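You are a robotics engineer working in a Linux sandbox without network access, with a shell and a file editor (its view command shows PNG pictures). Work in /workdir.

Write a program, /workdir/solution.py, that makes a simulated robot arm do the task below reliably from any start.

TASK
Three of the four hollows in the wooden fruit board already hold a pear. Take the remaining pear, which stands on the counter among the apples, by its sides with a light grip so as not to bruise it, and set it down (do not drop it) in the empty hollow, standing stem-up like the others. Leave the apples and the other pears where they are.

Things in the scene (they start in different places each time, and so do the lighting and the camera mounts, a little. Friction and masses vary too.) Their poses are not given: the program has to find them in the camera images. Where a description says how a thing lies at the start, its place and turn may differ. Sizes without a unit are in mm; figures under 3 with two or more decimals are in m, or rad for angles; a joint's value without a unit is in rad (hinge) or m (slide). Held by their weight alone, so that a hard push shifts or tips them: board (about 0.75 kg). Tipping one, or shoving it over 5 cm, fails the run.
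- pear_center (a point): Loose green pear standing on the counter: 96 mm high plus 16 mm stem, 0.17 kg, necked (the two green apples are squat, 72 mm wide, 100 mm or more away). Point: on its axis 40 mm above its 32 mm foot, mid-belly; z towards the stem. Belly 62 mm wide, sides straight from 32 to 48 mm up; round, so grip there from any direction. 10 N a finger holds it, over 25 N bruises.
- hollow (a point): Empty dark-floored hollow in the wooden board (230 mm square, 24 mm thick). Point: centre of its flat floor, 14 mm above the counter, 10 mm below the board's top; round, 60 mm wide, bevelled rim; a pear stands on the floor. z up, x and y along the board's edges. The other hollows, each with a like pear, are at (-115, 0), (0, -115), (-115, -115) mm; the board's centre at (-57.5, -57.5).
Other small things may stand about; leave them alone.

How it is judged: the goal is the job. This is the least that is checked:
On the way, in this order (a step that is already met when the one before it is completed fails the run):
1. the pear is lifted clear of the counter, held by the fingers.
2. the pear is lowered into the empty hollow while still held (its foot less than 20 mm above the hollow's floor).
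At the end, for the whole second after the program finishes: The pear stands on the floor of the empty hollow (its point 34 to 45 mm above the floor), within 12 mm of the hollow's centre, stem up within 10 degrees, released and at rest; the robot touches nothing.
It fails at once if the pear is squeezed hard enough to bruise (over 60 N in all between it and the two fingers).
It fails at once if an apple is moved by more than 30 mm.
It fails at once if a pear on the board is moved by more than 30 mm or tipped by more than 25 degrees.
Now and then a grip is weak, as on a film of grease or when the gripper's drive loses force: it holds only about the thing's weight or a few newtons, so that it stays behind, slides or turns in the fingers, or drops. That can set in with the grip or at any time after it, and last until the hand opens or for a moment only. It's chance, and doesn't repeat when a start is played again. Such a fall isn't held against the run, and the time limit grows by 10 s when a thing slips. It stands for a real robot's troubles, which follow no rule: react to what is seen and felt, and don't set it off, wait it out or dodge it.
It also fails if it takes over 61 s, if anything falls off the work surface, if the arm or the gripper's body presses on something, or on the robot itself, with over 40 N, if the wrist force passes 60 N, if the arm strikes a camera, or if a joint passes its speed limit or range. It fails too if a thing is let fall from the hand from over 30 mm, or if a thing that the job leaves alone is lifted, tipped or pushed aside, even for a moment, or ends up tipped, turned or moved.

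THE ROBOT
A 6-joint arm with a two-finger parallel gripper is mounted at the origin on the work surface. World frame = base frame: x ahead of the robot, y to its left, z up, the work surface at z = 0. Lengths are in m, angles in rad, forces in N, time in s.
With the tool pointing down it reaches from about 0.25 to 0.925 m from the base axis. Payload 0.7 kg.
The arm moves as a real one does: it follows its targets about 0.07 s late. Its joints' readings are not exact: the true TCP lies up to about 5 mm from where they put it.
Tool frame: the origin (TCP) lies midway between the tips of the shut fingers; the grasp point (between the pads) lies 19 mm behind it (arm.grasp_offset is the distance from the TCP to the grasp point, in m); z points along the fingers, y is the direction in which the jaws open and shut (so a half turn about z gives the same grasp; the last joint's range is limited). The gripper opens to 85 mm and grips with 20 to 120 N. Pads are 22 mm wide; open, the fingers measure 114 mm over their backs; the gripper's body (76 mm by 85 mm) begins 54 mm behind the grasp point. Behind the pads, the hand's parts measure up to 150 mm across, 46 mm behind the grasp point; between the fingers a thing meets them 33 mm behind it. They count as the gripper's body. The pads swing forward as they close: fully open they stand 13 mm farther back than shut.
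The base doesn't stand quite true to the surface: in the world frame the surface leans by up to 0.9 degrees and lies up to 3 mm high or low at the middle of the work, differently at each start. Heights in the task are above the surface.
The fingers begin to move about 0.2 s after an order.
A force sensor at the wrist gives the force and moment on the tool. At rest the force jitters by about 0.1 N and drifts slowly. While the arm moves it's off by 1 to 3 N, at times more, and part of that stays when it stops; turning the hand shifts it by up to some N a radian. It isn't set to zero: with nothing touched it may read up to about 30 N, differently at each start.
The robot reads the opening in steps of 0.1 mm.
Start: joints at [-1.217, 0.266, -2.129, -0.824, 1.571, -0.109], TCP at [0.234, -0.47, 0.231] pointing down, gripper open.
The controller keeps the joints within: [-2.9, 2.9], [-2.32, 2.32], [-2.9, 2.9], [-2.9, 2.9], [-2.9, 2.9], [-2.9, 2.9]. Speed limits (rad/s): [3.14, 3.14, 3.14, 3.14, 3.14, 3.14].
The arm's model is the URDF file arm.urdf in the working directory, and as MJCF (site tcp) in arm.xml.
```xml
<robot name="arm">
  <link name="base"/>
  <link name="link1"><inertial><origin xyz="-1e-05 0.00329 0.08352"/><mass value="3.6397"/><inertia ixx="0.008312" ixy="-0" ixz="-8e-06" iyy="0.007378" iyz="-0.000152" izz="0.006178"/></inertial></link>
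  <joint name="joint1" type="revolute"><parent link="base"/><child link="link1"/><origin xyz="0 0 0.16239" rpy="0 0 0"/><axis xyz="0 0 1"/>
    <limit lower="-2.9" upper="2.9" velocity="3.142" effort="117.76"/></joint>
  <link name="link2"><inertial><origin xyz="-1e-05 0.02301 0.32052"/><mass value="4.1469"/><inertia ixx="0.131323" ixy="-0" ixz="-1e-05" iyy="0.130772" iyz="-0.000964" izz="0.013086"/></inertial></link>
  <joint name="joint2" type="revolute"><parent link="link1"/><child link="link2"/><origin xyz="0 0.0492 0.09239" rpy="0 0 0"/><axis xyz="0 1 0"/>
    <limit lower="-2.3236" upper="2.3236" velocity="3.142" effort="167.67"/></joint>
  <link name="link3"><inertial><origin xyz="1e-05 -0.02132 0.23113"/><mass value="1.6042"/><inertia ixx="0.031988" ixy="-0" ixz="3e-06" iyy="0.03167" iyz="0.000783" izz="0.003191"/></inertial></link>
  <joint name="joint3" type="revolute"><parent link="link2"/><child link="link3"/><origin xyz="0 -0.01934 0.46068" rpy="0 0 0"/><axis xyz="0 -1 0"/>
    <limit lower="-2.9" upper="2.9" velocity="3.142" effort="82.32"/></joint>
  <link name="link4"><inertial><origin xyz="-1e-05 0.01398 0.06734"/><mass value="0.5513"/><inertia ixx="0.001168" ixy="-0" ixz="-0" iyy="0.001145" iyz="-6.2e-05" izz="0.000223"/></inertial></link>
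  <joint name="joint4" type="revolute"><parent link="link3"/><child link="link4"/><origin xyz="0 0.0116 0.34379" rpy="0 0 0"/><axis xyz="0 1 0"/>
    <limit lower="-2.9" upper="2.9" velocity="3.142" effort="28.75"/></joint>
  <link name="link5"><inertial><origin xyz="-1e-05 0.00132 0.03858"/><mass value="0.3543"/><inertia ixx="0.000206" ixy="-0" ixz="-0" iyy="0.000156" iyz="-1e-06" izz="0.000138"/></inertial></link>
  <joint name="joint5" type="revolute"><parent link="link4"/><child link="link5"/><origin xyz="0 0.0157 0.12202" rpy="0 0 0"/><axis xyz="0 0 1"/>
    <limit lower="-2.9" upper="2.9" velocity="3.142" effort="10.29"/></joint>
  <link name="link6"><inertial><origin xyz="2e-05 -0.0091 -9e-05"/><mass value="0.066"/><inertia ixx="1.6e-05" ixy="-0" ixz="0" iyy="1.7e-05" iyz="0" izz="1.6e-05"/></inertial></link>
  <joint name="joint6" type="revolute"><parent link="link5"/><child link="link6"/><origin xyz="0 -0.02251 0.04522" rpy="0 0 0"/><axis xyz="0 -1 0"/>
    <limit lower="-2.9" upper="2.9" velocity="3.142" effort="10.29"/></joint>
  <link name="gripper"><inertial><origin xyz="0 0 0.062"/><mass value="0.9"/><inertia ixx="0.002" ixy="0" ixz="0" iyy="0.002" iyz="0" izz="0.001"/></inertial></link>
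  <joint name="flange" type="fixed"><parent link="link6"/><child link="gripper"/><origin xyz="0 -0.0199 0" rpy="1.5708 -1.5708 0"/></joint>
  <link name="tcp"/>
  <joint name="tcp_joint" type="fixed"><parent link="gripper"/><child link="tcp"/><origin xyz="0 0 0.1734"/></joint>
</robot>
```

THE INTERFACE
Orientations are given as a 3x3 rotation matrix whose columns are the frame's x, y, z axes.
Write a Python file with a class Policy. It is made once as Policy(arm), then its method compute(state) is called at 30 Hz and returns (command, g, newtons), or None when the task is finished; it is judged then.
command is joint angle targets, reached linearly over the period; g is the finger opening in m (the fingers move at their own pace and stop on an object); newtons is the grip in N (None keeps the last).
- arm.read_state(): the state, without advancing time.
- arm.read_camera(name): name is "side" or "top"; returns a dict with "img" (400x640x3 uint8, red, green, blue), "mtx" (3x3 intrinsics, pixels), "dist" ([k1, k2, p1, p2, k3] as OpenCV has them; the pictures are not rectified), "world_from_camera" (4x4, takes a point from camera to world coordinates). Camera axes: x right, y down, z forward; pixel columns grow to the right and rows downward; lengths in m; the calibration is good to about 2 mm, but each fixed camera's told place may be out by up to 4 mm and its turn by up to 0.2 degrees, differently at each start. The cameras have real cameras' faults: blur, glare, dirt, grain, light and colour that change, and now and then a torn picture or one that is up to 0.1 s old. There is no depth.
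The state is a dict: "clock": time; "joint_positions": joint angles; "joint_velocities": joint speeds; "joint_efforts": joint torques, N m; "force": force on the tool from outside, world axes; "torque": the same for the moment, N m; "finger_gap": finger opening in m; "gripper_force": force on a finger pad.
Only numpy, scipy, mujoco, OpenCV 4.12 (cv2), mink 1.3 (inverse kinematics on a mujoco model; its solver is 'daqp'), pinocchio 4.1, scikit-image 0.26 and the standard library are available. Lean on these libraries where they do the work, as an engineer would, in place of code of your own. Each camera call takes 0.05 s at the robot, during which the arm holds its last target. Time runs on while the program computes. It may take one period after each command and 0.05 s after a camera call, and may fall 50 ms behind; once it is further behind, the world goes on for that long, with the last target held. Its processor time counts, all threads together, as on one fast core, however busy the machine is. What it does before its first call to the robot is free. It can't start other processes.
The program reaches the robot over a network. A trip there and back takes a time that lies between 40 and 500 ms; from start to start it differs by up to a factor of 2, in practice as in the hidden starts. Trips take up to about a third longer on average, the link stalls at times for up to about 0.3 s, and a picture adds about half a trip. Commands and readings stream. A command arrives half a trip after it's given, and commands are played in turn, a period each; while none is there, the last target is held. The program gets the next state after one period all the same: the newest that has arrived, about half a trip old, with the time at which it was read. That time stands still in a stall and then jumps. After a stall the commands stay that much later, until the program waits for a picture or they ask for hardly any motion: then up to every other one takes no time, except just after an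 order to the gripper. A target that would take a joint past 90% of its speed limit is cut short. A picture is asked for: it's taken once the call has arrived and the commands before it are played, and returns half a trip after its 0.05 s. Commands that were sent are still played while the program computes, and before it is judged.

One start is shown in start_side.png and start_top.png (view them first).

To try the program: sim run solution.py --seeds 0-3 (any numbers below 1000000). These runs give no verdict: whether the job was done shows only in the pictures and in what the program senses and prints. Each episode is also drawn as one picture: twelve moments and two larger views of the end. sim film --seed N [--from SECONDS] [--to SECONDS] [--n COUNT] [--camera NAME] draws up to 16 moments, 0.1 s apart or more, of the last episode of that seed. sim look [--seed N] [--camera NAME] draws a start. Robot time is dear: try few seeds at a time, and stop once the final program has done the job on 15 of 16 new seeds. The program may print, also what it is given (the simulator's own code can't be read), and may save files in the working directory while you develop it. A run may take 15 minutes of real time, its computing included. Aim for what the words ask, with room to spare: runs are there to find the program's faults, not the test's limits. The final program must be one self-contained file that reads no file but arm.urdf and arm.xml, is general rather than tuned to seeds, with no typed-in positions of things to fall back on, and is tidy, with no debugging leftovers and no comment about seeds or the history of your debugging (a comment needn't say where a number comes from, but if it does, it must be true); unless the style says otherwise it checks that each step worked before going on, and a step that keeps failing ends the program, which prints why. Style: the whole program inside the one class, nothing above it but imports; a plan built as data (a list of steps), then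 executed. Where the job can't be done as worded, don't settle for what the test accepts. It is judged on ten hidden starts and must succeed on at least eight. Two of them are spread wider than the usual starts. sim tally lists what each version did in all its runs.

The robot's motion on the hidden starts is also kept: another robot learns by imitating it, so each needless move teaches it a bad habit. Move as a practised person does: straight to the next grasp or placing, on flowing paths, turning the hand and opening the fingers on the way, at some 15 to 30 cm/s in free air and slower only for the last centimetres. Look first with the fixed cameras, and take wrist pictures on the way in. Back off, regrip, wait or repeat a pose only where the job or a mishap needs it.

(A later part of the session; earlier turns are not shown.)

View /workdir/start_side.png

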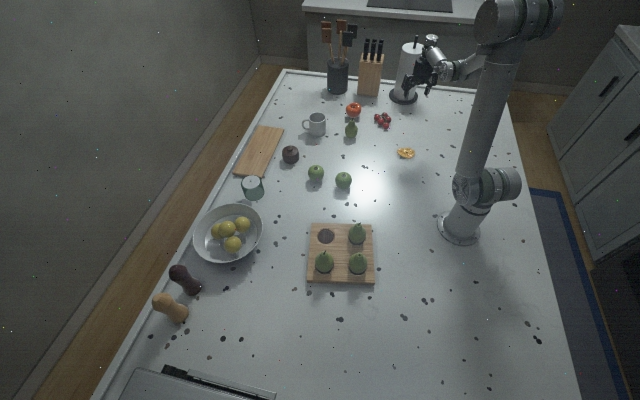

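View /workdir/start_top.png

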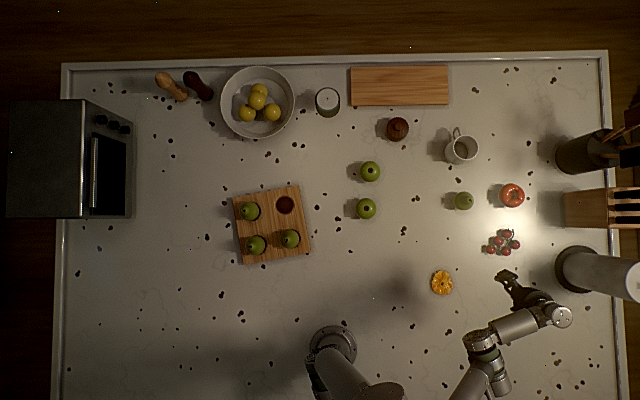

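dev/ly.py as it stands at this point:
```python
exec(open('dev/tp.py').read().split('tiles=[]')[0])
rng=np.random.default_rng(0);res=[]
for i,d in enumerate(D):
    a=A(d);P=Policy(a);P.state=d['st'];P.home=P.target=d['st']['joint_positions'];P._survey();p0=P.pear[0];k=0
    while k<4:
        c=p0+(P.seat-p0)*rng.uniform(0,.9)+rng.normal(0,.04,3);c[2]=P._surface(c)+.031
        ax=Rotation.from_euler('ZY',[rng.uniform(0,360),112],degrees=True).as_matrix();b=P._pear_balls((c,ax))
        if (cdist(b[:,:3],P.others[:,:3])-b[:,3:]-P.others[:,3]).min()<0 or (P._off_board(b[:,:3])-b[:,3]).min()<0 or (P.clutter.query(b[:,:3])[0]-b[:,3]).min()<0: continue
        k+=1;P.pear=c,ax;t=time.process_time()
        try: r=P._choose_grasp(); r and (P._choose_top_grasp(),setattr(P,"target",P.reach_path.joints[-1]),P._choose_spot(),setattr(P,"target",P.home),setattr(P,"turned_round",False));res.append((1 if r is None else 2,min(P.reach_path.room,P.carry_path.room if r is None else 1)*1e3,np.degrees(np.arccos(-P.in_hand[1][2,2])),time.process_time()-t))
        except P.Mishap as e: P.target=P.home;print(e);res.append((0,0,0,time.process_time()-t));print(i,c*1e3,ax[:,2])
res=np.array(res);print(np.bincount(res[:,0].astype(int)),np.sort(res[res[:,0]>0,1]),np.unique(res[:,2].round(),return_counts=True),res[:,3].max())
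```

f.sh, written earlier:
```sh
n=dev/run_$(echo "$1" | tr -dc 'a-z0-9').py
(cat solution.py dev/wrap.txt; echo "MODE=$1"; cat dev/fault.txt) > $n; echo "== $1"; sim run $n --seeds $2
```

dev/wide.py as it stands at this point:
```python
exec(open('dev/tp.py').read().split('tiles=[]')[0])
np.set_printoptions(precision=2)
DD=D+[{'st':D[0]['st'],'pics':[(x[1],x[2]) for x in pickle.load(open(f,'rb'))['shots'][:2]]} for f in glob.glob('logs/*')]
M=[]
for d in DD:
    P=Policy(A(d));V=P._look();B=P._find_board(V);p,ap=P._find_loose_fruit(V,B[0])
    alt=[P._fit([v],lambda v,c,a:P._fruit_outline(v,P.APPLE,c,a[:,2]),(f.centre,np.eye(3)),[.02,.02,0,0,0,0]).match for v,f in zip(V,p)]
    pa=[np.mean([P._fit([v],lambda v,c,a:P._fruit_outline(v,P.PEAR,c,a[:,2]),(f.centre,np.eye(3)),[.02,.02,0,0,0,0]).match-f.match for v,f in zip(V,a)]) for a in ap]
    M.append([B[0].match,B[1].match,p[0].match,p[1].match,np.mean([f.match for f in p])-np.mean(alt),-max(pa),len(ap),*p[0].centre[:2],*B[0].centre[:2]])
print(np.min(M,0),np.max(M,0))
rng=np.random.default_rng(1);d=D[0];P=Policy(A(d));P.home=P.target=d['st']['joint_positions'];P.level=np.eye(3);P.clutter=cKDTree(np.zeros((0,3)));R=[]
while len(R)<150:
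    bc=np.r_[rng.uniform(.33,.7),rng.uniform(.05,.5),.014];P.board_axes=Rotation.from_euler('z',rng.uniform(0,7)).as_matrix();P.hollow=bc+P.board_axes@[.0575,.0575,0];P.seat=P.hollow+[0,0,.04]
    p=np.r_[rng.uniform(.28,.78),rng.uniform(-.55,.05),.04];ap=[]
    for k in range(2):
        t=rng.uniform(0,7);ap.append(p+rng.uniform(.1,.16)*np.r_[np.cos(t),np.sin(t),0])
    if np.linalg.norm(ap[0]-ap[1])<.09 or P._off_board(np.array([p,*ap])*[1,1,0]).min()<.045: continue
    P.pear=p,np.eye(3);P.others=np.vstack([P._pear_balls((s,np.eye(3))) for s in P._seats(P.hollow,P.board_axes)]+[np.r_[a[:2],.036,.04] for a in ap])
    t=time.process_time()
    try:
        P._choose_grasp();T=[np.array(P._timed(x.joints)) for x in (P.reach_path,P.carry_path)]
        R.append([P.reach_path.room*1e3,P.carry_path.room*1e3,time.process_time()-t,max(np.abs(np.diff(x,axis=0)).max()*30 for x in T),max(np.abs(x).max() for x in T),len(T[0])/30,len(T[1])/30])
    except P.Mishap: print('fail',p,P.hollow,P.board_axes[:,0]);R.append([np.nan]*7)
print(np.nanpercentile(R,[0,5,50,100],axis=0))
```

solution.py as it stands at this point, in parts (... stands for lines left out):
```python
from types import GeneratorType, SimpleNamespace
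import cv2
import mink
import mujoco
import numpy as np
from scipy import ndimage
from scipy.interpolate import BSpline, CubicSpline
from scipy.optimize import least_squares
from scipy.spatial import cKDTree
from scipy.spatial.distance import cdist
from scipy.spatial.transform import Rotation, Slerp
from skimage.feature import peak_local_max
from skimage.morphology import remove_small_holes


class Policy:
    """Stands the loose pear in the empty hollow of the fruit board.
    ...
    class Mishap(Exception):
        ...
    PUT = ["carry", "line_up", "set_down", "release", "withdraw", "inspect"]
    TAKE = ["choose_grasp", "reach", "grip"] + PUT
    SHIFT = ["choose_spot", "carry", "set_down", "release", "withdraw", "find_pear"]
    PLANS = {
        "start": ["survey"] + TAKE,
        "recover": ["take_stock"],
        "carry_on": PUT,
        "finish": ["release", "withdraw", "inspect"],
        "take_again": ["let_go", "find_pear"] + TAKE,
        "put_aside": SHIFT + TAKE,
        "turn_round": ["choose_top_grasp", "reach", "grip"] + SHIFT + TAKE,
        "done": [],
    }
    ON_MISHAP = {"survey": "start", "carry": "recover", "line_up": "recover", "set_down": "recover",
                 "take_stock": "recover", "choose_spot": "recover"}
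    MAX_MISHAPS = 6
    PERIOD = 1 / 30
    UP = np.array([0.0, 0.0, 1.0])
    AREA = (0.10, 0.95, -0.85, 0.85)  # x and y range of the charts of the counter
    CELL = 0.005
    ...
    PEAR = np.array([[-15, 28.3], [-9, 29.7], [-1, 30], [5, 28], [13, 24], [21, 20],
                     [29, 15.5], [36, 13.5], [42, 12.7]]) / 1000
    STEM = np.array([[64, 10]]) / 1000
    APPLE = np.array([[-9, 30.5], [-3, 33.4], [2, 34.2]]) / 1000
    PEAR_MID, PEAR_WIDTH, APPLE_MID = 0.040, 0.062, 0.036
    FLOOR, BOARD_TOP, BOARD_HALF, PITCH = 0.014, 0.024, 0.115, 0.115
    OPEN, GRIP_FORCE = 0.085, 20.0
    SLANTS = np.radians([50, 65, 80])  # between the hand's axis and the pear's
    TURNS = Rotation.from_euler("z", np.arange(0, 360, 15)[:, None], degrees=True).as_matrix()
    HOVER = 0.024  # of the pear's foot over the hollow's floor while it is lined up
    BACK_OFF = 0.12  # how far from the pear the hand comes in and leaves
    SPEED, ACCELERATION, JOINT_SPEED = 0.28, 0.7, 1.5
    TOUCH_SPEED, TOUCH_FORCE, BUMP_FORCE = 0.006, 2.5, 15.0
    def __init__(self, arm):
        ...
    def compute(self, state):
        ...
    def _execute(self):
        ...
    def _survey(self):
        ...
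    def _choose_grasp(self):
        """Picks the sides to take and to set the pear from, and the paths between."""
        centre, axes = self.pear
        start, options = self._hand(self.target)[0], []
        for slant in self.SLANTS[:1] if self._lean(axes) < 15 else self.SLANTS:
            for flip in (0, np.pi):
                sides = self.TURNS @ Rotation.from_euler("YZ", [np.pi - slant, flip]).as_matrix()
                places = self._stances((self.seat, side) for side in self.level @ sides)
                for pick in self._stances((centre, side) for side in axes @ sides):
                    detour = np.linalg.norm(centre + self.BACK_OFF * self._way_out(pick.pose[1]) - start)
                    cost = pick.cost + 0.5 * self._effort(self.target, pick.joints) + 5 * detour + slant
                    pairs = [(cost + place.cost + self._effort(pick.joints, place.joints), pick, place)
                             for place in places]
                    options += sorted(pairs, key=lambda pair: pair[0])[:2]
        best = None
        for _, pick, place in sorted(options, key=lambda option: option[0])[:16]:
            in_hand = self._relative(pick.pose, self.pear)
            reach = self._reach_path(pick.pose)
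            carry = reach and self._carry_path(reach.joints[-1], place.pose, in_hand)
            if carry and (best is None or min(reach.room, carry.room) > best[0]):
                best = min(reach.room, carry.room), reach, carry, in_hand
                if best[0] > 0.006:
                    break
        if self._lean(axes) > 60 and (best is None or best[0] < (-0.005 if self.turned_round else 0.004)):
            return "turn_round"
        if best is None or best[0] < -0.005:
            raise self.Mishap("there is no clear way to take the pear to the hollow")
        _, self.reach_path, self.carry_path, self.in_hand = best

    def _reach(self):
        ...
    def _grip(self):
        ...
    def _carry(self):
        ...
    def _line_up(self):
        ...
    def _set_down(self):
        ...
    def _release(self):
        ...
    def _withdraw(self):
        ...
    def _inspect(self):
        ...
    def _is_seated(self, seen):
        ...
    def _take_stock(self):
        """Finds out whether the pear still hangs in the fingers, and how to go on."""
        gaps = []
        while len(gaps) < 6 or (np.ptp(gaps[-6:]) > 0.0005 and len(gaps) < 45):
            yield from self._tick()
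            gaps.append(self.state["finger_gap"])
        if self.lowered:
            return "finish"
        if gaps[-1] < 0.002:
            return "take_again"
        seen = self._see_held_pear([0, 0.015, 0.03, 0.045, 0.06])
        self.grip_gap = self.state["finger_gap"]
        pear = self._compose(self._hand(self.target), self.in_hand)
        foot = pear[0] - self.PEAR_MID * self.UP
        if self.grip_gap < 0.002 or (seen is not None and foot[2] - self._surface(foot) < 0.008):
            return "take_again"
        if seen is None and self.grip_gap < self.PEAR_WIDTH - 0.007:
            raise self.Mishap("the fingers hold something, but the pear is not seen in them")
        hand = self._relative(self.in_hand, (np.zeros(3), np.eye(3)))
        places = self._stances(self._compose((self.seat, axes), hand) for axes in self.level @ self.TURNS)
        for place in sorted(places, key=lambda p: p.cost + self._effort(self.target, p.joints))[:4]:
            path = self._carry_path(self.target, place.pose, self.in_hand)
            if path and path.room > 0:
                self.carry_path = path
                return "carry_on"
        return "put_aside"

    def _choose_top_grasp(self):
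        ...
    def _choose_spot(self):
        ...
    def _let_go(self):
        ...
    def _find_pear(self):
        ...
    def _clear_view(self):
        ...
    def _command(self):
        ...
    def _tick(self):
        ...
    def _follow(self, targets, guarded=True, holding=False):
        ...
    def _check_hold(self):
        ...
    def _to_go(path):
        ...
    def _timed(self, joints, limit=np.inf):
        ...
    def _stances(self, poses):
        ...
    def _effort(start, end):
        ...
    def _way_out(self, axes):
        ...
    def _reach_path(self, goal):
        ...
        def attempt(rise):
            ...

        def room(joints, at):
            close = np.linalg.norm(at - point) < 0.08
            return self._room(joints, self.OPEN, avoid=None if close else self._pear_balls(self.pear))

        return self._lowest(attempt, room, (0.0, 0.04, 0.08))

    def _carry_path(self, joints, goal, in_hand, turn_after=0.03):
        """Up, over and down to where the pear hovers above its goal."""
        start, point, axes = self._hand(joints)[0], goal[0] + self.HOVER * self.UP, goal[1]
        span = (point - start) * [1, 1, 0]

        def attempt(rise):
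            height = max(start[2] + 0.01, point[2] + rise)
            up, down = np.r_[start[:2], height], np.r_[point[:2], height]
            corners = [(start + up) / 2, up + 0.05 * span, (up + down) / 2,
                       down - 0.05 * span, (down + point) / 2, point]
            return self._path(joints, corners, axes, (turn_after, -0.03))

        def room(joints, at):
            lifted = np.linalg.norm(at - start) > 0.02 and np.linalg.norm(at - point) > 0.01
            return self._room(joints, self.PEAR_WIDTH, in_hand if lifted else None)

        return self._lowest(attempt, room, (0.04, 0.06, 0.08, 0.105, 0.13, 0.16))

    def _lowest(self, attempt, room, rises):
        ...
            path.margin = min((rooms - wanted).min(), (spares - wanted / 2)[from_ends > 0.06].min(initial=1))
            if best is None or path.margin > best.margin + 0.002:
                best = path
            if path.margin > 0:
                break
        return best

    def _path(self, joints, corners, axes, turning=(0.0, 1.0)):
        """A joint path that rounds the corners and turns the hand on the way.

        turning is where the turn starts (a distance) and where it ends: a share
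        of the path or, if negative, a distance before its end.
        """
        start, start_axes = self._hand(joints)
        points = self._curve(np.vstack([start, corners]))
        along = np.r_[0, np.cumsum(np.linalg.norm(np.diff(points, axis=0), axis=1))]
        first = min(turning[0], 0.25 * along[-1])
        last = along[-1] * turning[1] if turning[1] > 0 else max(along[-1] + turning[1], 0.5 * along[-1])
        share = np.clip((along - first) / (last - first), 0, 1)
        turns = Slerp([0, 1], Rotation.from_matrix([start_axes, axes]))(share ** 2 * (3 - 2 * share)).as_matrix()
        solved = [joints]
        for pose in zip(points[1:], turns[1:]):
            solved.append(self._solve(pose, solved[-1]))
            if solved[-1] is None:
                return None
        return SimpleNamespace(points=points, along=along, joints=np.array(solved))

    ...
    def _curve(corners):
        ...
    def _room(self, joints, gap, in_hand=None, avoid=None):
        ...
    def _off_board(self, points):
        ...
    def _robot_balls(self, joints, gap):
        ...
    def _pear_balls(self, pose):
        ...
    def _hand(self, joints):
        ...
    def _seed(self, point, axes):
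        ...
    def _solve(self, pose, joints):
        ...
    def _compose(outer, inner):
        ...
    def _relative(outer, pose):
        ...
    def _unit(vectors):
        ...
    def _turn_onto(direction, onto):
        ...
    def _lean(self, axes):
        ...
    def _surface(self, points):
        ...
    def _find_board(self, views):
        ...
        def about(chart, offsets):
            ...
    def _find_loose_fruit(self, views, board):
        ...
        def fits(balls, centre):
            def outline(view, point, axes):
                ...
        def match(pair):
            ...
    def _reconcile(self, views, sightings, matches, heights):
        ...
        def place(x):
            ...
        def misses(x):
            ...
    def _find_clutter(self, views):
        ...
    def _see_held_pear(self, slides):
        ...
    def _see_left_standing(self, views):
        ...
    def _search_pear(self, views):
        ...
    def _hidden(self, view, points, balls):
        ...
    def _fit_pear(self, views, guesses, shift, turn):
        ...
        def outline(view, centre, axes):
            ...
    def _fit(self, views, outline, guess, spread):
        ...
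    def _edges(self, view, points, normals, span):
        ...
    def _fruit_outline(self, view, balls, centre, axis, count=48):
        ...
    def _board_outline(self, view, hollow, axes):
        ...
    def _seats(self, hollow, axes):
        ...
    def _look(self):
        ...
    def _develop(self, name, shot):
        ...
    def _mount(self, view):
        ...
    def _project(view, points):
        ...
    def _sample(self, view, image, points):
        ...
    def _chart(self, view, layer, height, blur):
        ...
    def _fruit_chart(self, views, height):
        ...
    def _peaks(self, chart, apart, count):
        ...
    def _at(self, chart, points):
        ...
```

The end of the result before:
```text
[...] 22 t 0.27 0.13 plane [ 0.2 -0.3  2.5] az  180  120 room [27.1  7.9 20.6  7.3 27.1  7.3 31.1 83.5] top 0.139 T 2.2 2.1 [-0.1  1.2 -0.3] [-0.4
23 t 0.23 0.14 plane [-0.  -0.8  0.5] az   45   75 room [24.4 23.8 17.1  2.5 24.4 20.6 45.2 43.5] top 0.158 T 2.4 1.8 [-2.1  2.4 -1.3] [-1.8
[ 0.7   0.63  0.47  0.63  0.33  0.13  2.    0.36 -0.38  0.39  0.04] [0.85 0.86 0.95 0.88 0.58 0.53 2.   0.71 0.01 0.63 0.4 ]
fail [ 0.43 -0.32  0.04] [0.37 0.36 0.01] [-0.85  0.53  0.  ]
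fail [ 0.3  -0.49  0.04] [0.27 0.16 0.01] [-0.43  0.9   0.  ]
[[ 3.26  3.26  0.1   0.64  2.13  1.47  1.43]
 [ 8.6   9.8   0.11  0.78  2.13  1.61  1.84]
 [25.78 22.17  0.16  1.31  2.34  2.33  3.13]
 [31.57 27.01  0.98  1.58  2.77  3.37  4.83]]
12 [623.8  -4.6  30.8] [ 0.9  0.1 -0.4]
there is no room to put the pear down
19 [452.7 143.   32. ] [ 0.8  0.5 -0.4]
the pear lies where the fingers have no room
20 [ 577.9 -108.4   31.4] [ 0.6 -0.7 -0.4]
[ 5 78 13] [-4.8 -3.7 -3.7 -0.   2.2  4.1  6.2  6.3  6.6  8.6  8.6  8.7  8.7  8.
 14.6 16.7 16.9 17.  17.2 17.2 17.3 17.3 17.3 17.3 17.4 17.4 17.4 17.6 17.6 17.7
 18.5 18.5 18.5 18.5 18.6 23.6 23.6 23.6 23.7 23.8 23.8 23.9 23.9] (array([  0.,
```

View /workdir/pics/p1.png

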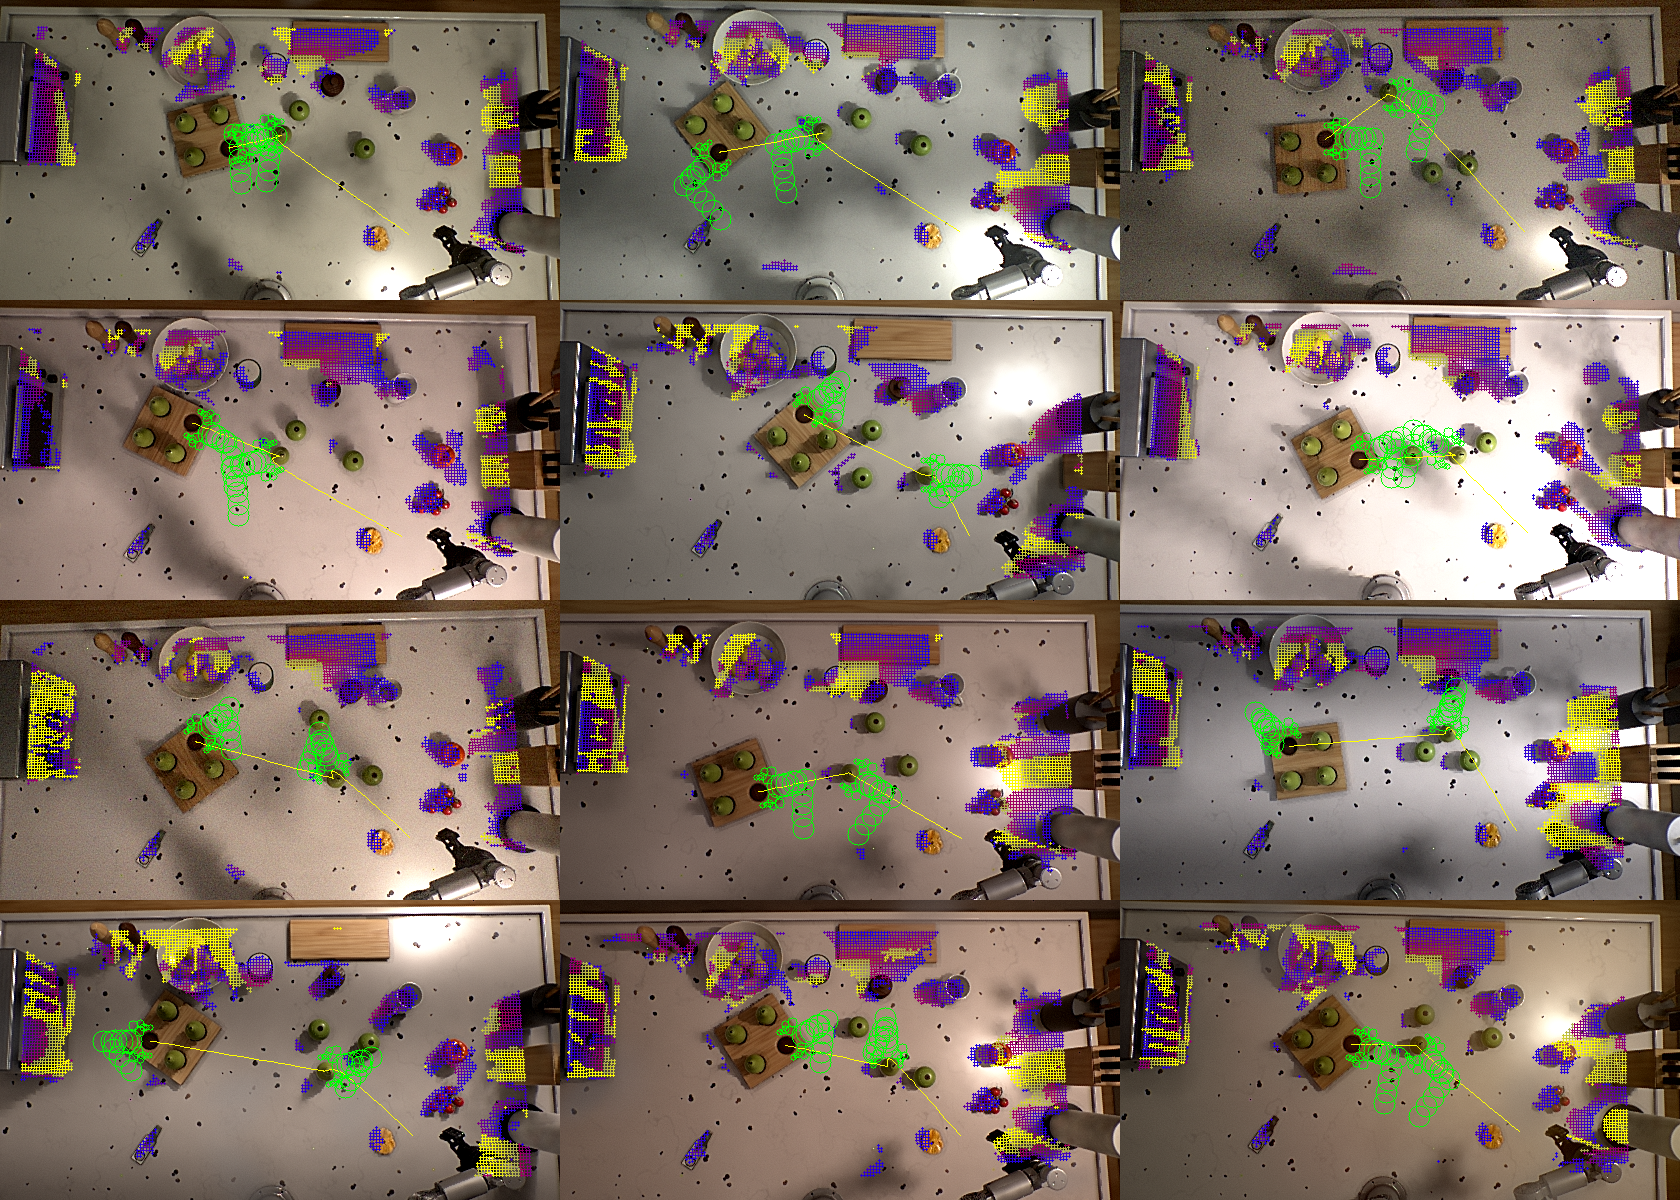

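```bash
cd /workdir; python - <<'E'
t=open('dev/wide.py').read()
t=t.replace("R.append([np.nan]*7)","""R.append([np.nan]*7);dbg()""").replace("while len(R)","""def dbg():
    for n in('_reach_path','_carry_path'):
        def w(*a,f=getattr(P,n),n=n):
            r=f(*a);print(n,None if r is None else (round(r.room,3),r.joints[-1]),end=' ' if n[1]=='r' and r else '\\n');return r
        setattr(P,n,w)
    try:P._choose_grasp()
    except P.Mishap: pass
    del P._reach_path,P._carry_path
while len(R)""")
open('dev/wide2.py','w').write(t)
E
OMP_NUM_THREADS=1 python dev/wide2.py
```

```text
[ 0.7   0.63  0.47  0.63  0.33  0.13  2.    0.36 -0.38  0.39  0.04] [0.85 0.86 0.95 0.88 0.58 0.53 2.   0.71 0.01 0.63 0.4 ]
fail [ 0.43 -0.32  0.04] [0.37 0.36 0.01] [-0.85  0.53  0.  ]
_reach_path (np.float64(0.032), array([-0.97,  0.78, -1.92, -0.48,  2.19,  0.65])) _carry_path None
_reach_path (np.float64(0.032), array([-0.87,  0.83, -1.68, -0.12,  1.9 ,  0.29])) _carry_path None
_reach_path (np.float64(0.032), array([-0.92,  0.8 , -1.79, -0.26,  2.05,  0.46])) _carry_path None
_reach_path (np.float64(0.032), array([-1.  ,  0.79, -2.07, -0.79,  2.32,  0.89])) _carry_path None
_reach_path (np.float64(0.025), array([-0.81,  0.85, -1.61, -0.03,  1.75,  0.15])) _carry_path None
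_reach_path (np.float64(0.032), array([-0.97,  0.78, -1.92, -0.48,  2.19,  0.65])) _carry_path None
_reach_path (np.float64(0.032), array([-0.87,  0.83, -1.68, -0.12,  1.9 ,  0.29])) _carry_path None
_reach_path (np.float64(0.032), array([-0.92,  0.8 , -1.79, -0.26,  2.05,  0.46])) _carry_path None
_reach_path (np.float64(0.025), array([-0.81,  0.85, -1.61, -0.03,  1.75,  0.15])) _carry_path None
_reach_path (np.float64(0.032), array([-1.  ,  0.79, -2.07, -0.79,  2.32,  0.89])) _carry_path None
_reach_path (np.float64(0.032), array([-1.03,  0.86, -2.22, -1.23,  2.41,  1.2 ])) _carry_path None
_reach_path (np.float64(0.015), array([-0.75,  0.86, -1.57,  0.01,  1.59,  0.02])) _carry_path None
_reach_path (np.float64(0.032), array([-1.04,  1.  , -2.33, -1.77,  2.44, -1.56])) _carry_path None
_reach_path (np.float64(0.025), array([-1.03,  1.18, -2.36, -2.29,  2.4 , -1.15])) _carry_path None
_reach_path (np.float64(0.015), array([-0.75,  0.86, -1.57,  0.01,  1.59,  0.02])) _carry_path None
_reach_path (np.float64(0.025), array([-1.03,  1.18, -2.36, -2.29,  2.4 , -1.15])) _carry_path None
fail [ 0.3  -0.49  0.04] [0.27 0.16 0.01] [-0.43  0.9   0.  ]
_reach_path (np.float64(0.032), array([-0.88,  0.85, -1.89, -0.71,  0.8 , -0.95])) _carry_path None
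_reach_path (np.float64(0.032), array([-0.86,  0.9 , -2.04, -1.15,  0.72, -1.28])) _carry_path None
_reach_path (np.float64(0.032), array([-0.86,  0.9 , -2.04, -1.15,  0.72, -1.28])) _carry_path None
_reach_path (np.float64(0.032), array([-0.86,  0.9 , -2.04, -1.15,  0.72,  1.86])) _carry_path None
_reach_path (np.float64(0.028), array([-0.85,  1.02, -2.14, -1.66,  0.7 , -1.67])) _carry_path None
_reach_path (np.float64(0.028), array([-0.85,  1.02, -2.14, -1.66,  0.7 ,  1.47])) _carry_path None
_reach_path (np.float64(0.032), array([-0.91,  0.85, -1.74, -0.39,  0.92, -0.69])) _carry_path None
_reach_path (np.float64(0.032), array([-0.88,  0.85, -1.89, -0.71,  0.8 ,  2.2 ])) _carry_path None
_reach_path (np.float64(0.032), array([-0.86,  0.9 , -2.04, -1.15,  0.72,  1.86])) _carry_path None
_reach_path (np.float64(0.032), array([-0.88,  0.85, -1.89, -0.71,  0.8 , -0.95])) _carry_path None
_reach_path (np.float64(0.028), array([-0.85,  1.02, -2.14, -1.66,  0.7 , -1.67])) _carry_path None
_reach_path (np.float64(0.028), array([-0.85,  1.02, -2.14, -1.66,  0.7 ,  1.47])) _carry_path None
_reach_path (np.float64(0.032), array([-0.95,  0.87, -1.61, -0.17,  1.06, -0.48])) _carry_path None
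_reach_path (np.float64(0.032), array([-0.88,  0.85, -1.89, -0.71,  0.8 ,  2.2 ])) _carry_path None
_reach_path (np.float64(0.032), array([-0.91,  0.85, -1.74, -0.39,  0.92, -0.69])) _carry_path None
_reach_path (np.float64(0.031), array([-1.  ,  0.9 , -1.51, -0.02,  1.22, -0.32])) _carry_path None
[[ 3.26  3.26  0.09  0.64  2.13  1.47  1.43]
 [ 8.6   9.8   0.1   0.78  2.13  1.61  1.84]
 [25.78 22.17  0.14  1.31  2.34  2.33  3.13]
 [31.57 27.01  0.87  1.58  2.77  3.37  4.83]]
```

```bash
cd /workdir; python - <<'E'
exec(open('dev/ed.py').read())
rep("import Rotation, Slerp","import Rotation")
rep("def _path(self, joints, corners, axes, turning=(0.0, 1.0)):","def _path(self, joints, corners, axes, turning=(0.0, 1.0), end_joints=None):")
rep('''a distance before its end.
''','''a distance before its end. Given end_joints, the
        hand turns the way round that leads to them; otherwise the shorter way.
''')
between("        turns = Slerp(","        solved = [joints]",'''        turn = Rotation.from_matrix(axes @ start_axes.T).as_rotvec()
        if end_joints is not None:
            midway = Rotation.from_matrix(self._hand((joints + end_joints) / 2)[1] @ start_axes.T)
            turn = min(turn, turn - 2 * np.pi * self._unit(turn),
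                       key=lambda way: (Rotation.from_rotvec(-way / 2) * midway).magnitude())
        turns = Rotation.from_rotvec(np.outer(share ** 2 * (3 - 2 * share), turn)).as_matrix() @ start_axes
''')
rep("in_hand, turn_after=0.03):","in_hand, end_joints=None, turn_after=0.03):")
rep("(turn_after, -0.03))","(turn_after, -0.03), end_joints)")
rep("place.pose, in_hand)","place.pose, in_hand, place.joints)")
rep("place.pose, self.in_hand)","place.pose, self.in_hand, place.joints)")
save()
E
export OMP_NUM_THREADS=1; python dev/wide2.py | tail -25; python dev/tp.py | grep -c room;  python dev/ly.py | cut -c1-80 | tail -3; awk 'length>120' solution.py
```

```text
[ 0.7   0.63  0.47  0.63  0.33  0.13  2.    0.36 -0.38  0.39  0.04] [0.85 0.86 0.95 0.88 0.58 0.53 2.   0.71 0.01 0.63 0.4 ]
fail [ 0.3  -0.49  0.04] [0.27 0.16 0.01] [-0.43  0.9   0.  ]
_reach_path (np.float64(0.032), array([-0.88,  0.85, -1.89, -0.71,  0.8 , -0.95])) _carry_path None
_reach_path (np.float64(0.032), array([-0.86,  0.9 , -2.04, -1.15,  0.72, -1.28])) _carry_path None
_reach_path (np.float64(0.032), array([-0.86,  0.9 , -2.04, -1.15,  0.72, -1.28])) _carry_path None
_reach_path (np.float64(0.032), array([-0.86,  0.9 , -2.04, -1.15,  0.72,  1.86])) _carry_path None
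_reach_path (np.float64(0.028), array([-0.85,  1.02, -2.14, -1.66,  0.7 , -1.67])) _carry_path None
_reach_path (np.float64(0.028), array([-0.85,  1.02, -2.14, -1.66,  0.7 ,  1.47])) _carry_path None
_reach_path (np.float64(0.032), array([-0.91,  0.85, -1.74, -0.39,  0.92, -0.69])) _carry_path None
_reach_path (np.float64(0.032), array([-0.88,  0.85, -1.89, -0.71,  0.8 ,  2.2 ])) _carry_path None
_reach_path (np.float64(0.032), array([-0.86,  0.9 , -2.04, -1.15,  0.72,  1.86])) _carry_path None
_reach_path (np.float64(0.032), array([-0.88,  0.85, -1.89, -0.71,  0.8 , -0.95])) _carry_path None
_reach_path (np.float64(0.028), array([-0.85,  1.02, -2.14, -1.66,  0.7 , -1.67])) _carry_path None
_reach_path (np.float64(0.028), array([-0.85,  1.02, -2.14, -1.66,  0.7 ,  1.47])) _carry_path None
_reach_path (np.float64(0.032), array([-0.95,  0.87, -1.61, -0.17,  1.06, -0.48])) _carry_path None
_reach_path (np.float64(0.032), array([-0.88,  0.85, -1.89, -0.71,  0.8 ,  2.2 ])) _carry_path None
_reach_path (np.float64(0.032), array([-0.91,  0.85, -1.74, -0.39,  0.92, -0.69])) _carry_path None
_reach_path (np.float64(0.031), array([-1.  ,  0.9 , -1.51, -0.02,  1.22, -0.32])) _carry_path None
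[[ 3.26  3.26  0.1   0.64  2.13  1.47  1.43]
 [ 9.58 11.41  0.1   0.78  2.13  1.61  1.85]
 [26.48 22.17  0.15  1.33  2.35  2.33  3.13]
 [31.57 27.01  1.02  1.58  2.77  3.37  4.83]]
24
[ 5 78 13] [-4.8 -3.7 -3.7 -0.   2.2  4.1  6.2  6.3  6.6  8.6  8.6  8.7  8.7  8.
 16.7 16.9 17.  17.2 17.3 17.3 17.3 17.3 17.4 17.4 17.4 17.4 17.6 17.6 17.7 17.7
 18.5 18.5 18.5 18.5 18.6 23.6 23.6 23.6 23.7 23.8 23.8 23.9 23.9] (array([  0.,
```

```bash
cd /workdir; bash dev/f.sh "('drop',35,12)" 7 | grep -v -e drawn -e printed -e logs/ -e 'fit find'; sim run solution.py --seeds 2000 | grep -v drawn; sim run solution.py --seeds 3000-3015 > dev/final.txt; grep -v -e drawn -e printed dev/final.txt | sed 's/(forces.*limit)//' | paste - - - ; python - <<'E'
import re,cv2,numpy as np
fs=re.findall(r'picture: (\S+)',open('/workdir/dev/final.txt').read());T=[]
for f in fs:
    im=cv2.imread(f);a=im[675:];t=np.hstack([a[70:330,90:480],a[130:390,760:1010]]).astype(float)
    t=np.clip(t*125/t.mean(),0,255).astype(np.uint8);cv2.putText(t,f[-8:-4],(5,250),0,.6,(0,0,255),2);T.append(t)
T+=[0*T[0]]*2
cv2.imwrite('/workdir/pics/x.png',np.vstack([np.hstack(T[i:i+3]) for i in range(0,18,3)]))
E
```

View /workdir/pics/x.png

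```text
== ('drop',35,12)
seed 7: ran (20.82 s, 3.35 s of it while the program computed)
  peaks (forces smoothed over 0.04 s; joint_speed as a share of its limit): {'wrist_N': 12.25, 'joint_speed': 0.42}
    5.4 s, carry: the pear slipped in the fingers
    11.4 s, choose_top_grasp: the pear lies where the fingers have no room
    12.9 s, choose_top_grasp: the pear lies where the fingers have no room
    14.4 s, choose_top_grasp: the pear lies where the fingers have no room
    16.0 s, choose_top_grasp: the pear lies where the fingers have no room
    17.6 s, choose_top_grasp: the pear lies where the fingers have no room
    19.1 s, choose_top_grasp: the pear lies where the fingers have no room
    Giving up after 7 failed steps, the last being choose_top_grasp.
    survey 0.0 | choose_grasp 0.5 | reach 0.5 | grip 2.6 | carry 3.1 | take_stock 5.4 | let_go 5.7 | release 5.7 | find_pear 6.5 | choose_grasp 11.4 | choose_top_grasp 11.4 | let_go 11.4 | release 11.4 | find_pear 11.7 | choose_grasp 12.9 | choose_top_grasp 12.9 | let_go 12.9 | release 12.9 | find_pear 13.3 | choose_grasp 14.4 | choose_top_grasp 14.4 | let_go 14.4 | release 14.4 | find_pear 14.8 | choose_grasp 16.0 | choose_top_grasp 16.0 | let_go 16.0 | release 16.0 | find_pear 16.4 | choose_grasp 17.6 | choose_top_grasp 17.6 | let_go 17.6 | release 17.6 | find_pear 17.9 | choose_grasp 19.1 | choose_top_grasp 19.1 end 17.9
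      max pad force 22.0
1 run
seed 2000: ran (13.01 s, 0.54 s of it while the program computed)
  peaks (forces smoothed over 0.04 s; joint_speed as a share of its limit): {'wrist_N': 11.42, 'joint_speed': 0.38}
  printed:
    The pear stands in the hollow.
1 run
seed 3000: ran (10.92 s, 0.46 s of it while the program computed)	  peaks : {'wrist_N': 6.59, 'joint_speed': 0.45}	    The pear stands in the hollow.
seed 3001: ran (11.92 s, 0.51 s of it while the program computed)	  peaks : {'wrist_N': 12.43, 'joint_speed': 0.48}	    The pear stands in the hollow.
seed 3002: ran (12.76 s, 0.55 s of it while the program computed)	  peaks : {'wrist_N': 8.73, 'joint_speed': 0.35}	    The pear stands in the hollow.
seed 3003: ran (12.22 s, 0.43 s of it while the program computed)	  peaks : {'wrist_N': 11.21, 'joint_speed': 0.25}	    The pear stands in the hollow.
seed 3004: ran (11.81 s, 0.33 s of it while the program computed)	  peaks : {'wrist_N': 15.16, 'joint_speed': 0.29}	    The pear stands in the hollow.
seed 3005: ran (12.01 s, 0.47 s of it while the program computed)	  peaks : {'wrist_N': 15.06, 'joint_speed': 0.48}	    The pear stands in the hollow.
seed 3006: ran (10.7 s, 0.36 s of it while the program computed)	  peaks : {'wrist_N': 6.51, 'joint_speed': 0.26}	    The pear stands in the hollow.
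seed 3007: ran (12.72 s, 0.42 s of it while the program computed)	  peaks : {'wrist_N': 12.68, 'joint_speed': 0.48}	    The pear stands in the hollow.
seed 3008: ran (11.99 s, 0.51 s of it while the program computed)	  peaks : {'wrist_N': 15.02, 'joint_speed': 0.27}	    The pear stands in the hollow.
seed 3009: ran (11.12 s, 0.38 s of it while the program computed)	  peaks : {'wrist_N': 10.62, 'joint_speed': 0.36}	    The pear stands in the hollow.
seed 3010: ran (10.97 s, 0.33 s of it while the program computed)	  peaks : {'wrist_N': 7.89, 'joint_speed': 0.43}	    The pear stands in the hollow.
seed 3011: ran (11.62 s, 0.44 s of it while the program computed)	  peaks : {'wrist_N': 13.32, 'joint_speed': 0.3}	    The pear stands in the hollow.
seed 3012: ran (12.05 s, 0.41 s of it while the program computed)	  peaks : {'wrist_N': 9.83, 'joint_speed': 0.35}	    The pear stands in the hollow.
seed 3013: ran (11.04 s, 0.39 s of it while the program computed)	  peaks : {'wrist_N': 7.55, 'joint_speed': 0.26}	    The pear stands in the hollow.
seed 3014: ran (11.03 s, 0.42 s of it while the program computed)	  peaks : {'wrist_N': 10.72, 'joint_speed': 0.44}	    The pear stands in the hollow.
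seed 3015: ran (11.67 s, 0.4 s of it while the program computed)	  peaks : {'wrist_N': 16.08, 'joint_speed': 0.33}	    The pear stands in the hollow.
16 run
```

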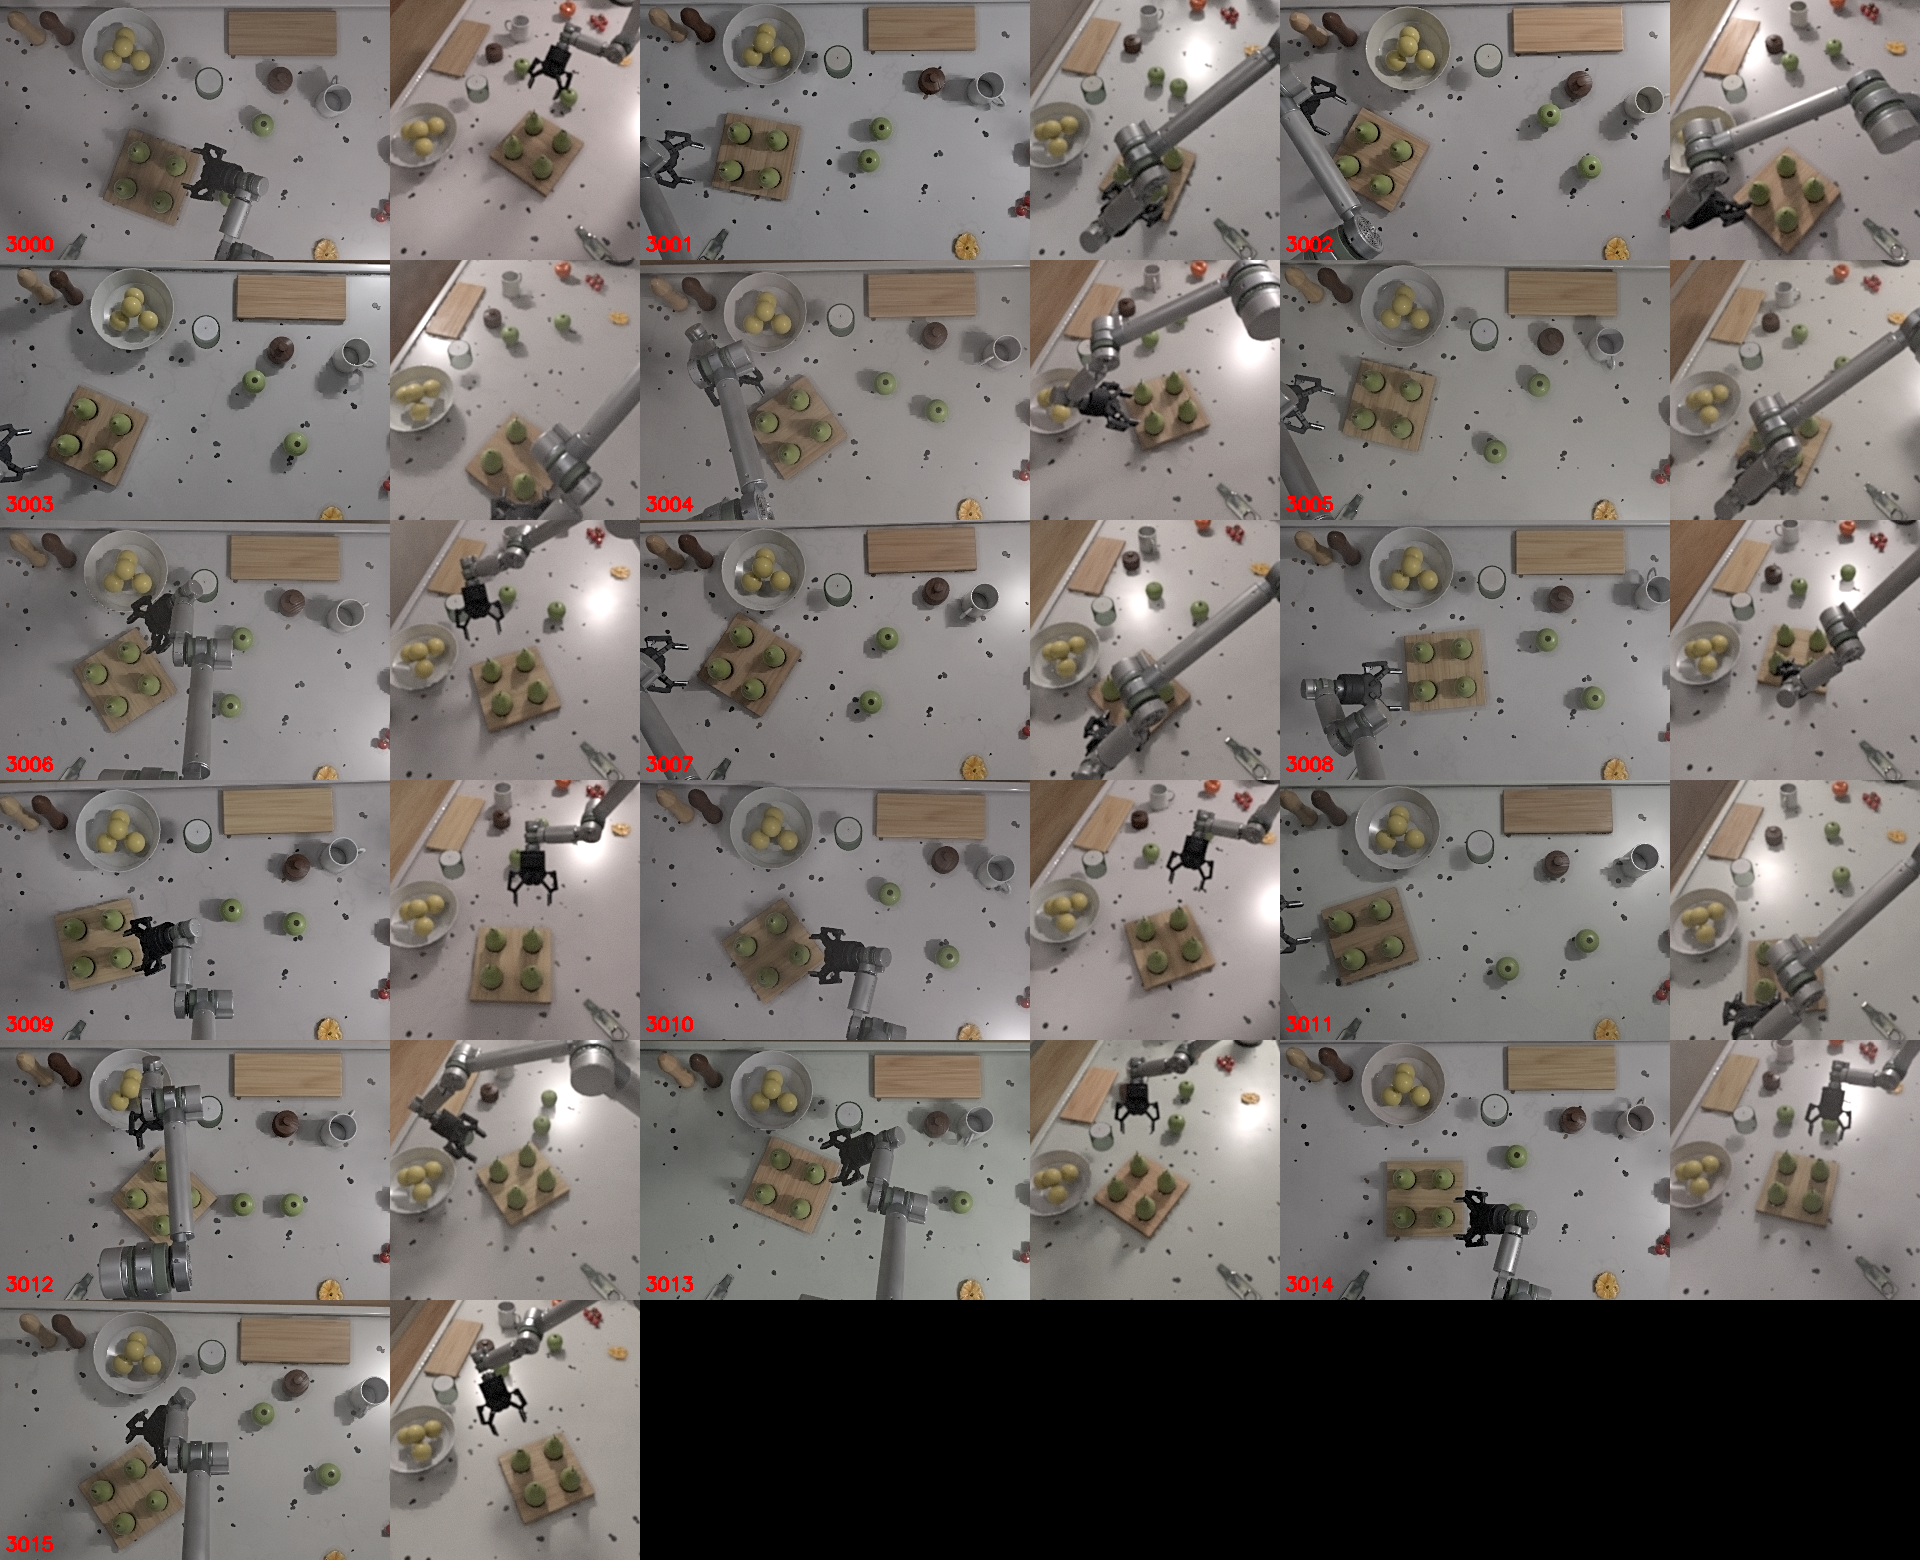

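```bash
cd /workdir; f=$(ls -t logs/* | head -1); python - <<E
import pickle,sys,numpy as np
sys.path.insert(0,'.')
from solution import *
np.set_printoptions(precision=3,suppress=True)
class A: grasp_offset=.0187
P=Policy(A);L=pickle.load(open('$f','rb'));vars(P).update(L['vars']);P.home=P.target=L['log'][0][1]['joint_positions'];P.clutter=cKDTree(np.zeros((0,3)))
c,ax=P.pear;print(c,ax[:,2],P.others[-2:],P._off_board(c))
for y in (ax[:,1],-ax[:,1]):
    a=np.c_[np.cross(y,-P.UP),y,-P.UP];q=P._solve((c,a),P._seed(c,a));print(q,q is not None and [P._room(q,g) for g in (.085,.072)])
im=L['shots'][-2][2]['img'][120:300,220:460,::-1];cv2.imwrite('pics/x.png',cv2.resize(im,None,fx=4,fy=4,interpolation=cv2.INTER_CUBIC))
E
sim tally solution.py | tail -20
```

View /workdir/pics/x.png

```text
[ 0.336 -0.009  0.032] [-0.675  0.644 -0.359] [[ 0.639 -0.142  0.035  0.04 ]
 [ 0.475 -0.095  0.035  0.04 ]] 0.1305480837191309
None False
None False
versions 1-4: 39 runs
version 5, dev/run_drop014.py: 2 runs, on seeds 0,5; peak wrist force 14 N, highest fall 0 mm, largest shift of a thing to be left alone 0 mm
version 6, dev/run_drop3512.py: 3 runs, on seeds 7-9; peak wrist force 15 N, highest fall 136 mm, largest shift of a thing to be left alone 14 mm
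version 7, dev/run_drop014.py: 1 runs, on seeds 0; peak wrist force 12 N, highest fall 0 mm, largest shift of a thing to be left alone 0 mm
version 8, dev/run_turn22.py: 1 runs, on seeds 1; peak wrist force 6 N, highest fall 0 mm, largest shift of a thing to be left alone 1 mm
version 9, dev/run_turn22.py: 1 runs, on seeds 2; peak wrist force 7 N, highest fall 0 mm, largest shift of a thing to be left alone 0 mm
version 10, dev/run_high0028.py: 1 runs, on seeds 0; peak wrist force 12 N, highest fall 0 mm, largest shift of a thing to be left alone 0 mm
version 11, dev/run.py: 12 runs, on seeds 100-111; peak wrist force 17 N, highest fall 0 mm, largest shift of a thing to be left alone 0 mm
version 12, dev/run_drop5212.py: 4 runs, on seeds 100,102,104,108; peak wrist force 11 N, highest fall 24 mm, largest shift of a thing to be left alone 0 mm
version 13, dev/run_drop1212.py: 2 runs, on seeds 109-110; peak wrist force 17 N, highest fall 45 mm, largest shift of a thing to be left alone 2 mm
version 14, solution.py: 16 runs, on seeds 2000-2015; peak wrist force 16 N, highest fall 0 mm, largest shift of a thing to be left alone 0 mm
version 15, dev/run_drop3512.py: 1 runs, on seeds 7; peak wrist force 12 N, highest fall 81 mm, largest shift of a thing to be left alone 12 mm
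version 16, solution.py as it stands: 17 runs, on seeds 2000,3000-3015; peak wrist force 16 N, highest fall 0 mm, largest shift of a thing to be left alone 0 mm
```

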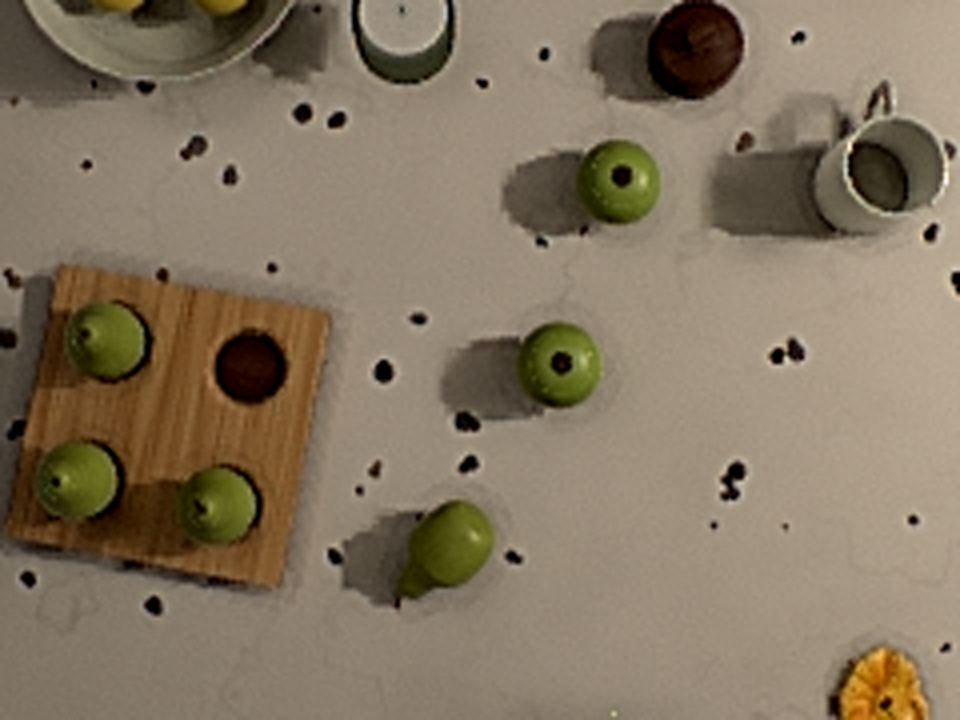

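```bash
cd /workdir; sim tally | head -8; grep -n -i -E "seed|debug|print|open\(" solution.py; grep -n "^[a-zA-Z#]" solution.py; wc -l solution.py; rm -rf __pycache__
```

```text
versions 1-4: 39 runs
version 5, dev/run_drop014.py: 2 runs, on seeds 0,5; peak wrist force 14 N, highest fall 0 mm, largest shift of a thing to be left alone 0 mm
version 6, dev/run_drop3512.py: 3 runs, on seeds 7-9; peak wrist force 15 N, highest fall 136 mm, largest shift of a thing to be left alone 14 mm
version 7, dev/run_drop014.py: 1 runs, on seeds 0; peak wrist force 12 N, highest fall 0 mm, largest shift of a thing to be left alone 0 mm
version 8, dev/run_turn22.py: 1 runs, on seeds 1; peak wrist force 6 N, highest fall 0 mm, largest shift of a thing to be left alone 1 mm
version 9, dev/run_turn22.py: 1 runs, on seeds 2; peak wrist force 7 N, highest fall 0 mm, largest shift of a thing to be left alone 0 mm
version 10, dev/run_high0028.py: 1 runs, on seeds 0; peak wrist force 12 N, highest fall 0 mm, largest shift of a thing to be left alone 0 mm
version 11, dev/run.py: 12 runs, on seeds 100-111; peak wrist force 17 N, highest fall 0 mm, largest shift of a thing to be left alone 0 mm
109:                print(f"{self.state['clock']:.1f} s, {step}: {mishap}")
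111:                    print(f"Giving up after {mishaps} failed steps, the last being {step}.")
116:        print("The pear stands in the hollow.")
419:            joints = self._solve((point, axes), self._seed(point, axes)) if axes[2, 2] < -0.1 else None
575:    def _seed(self, point, axes):
1:from types import GeneratorType, SimpleNamespace
3:import cv2
4:import mink
5:import mujoco
6:import numpy as np
7:from scipy import ndimage
8:from scipy.interpolate import BSpline, CubicSpline
9:from scipy.optimize import least_squares
10:from scipy.spatial import cKDTree
11:from scipy.spatial.distance import cdist
12:from scipy.spatial.transform import Rotation
13:from skimage.feature import peak_local_max
14:from skimage.morphology import remove_small_holes
17:class Policy:
935 solution.py
```

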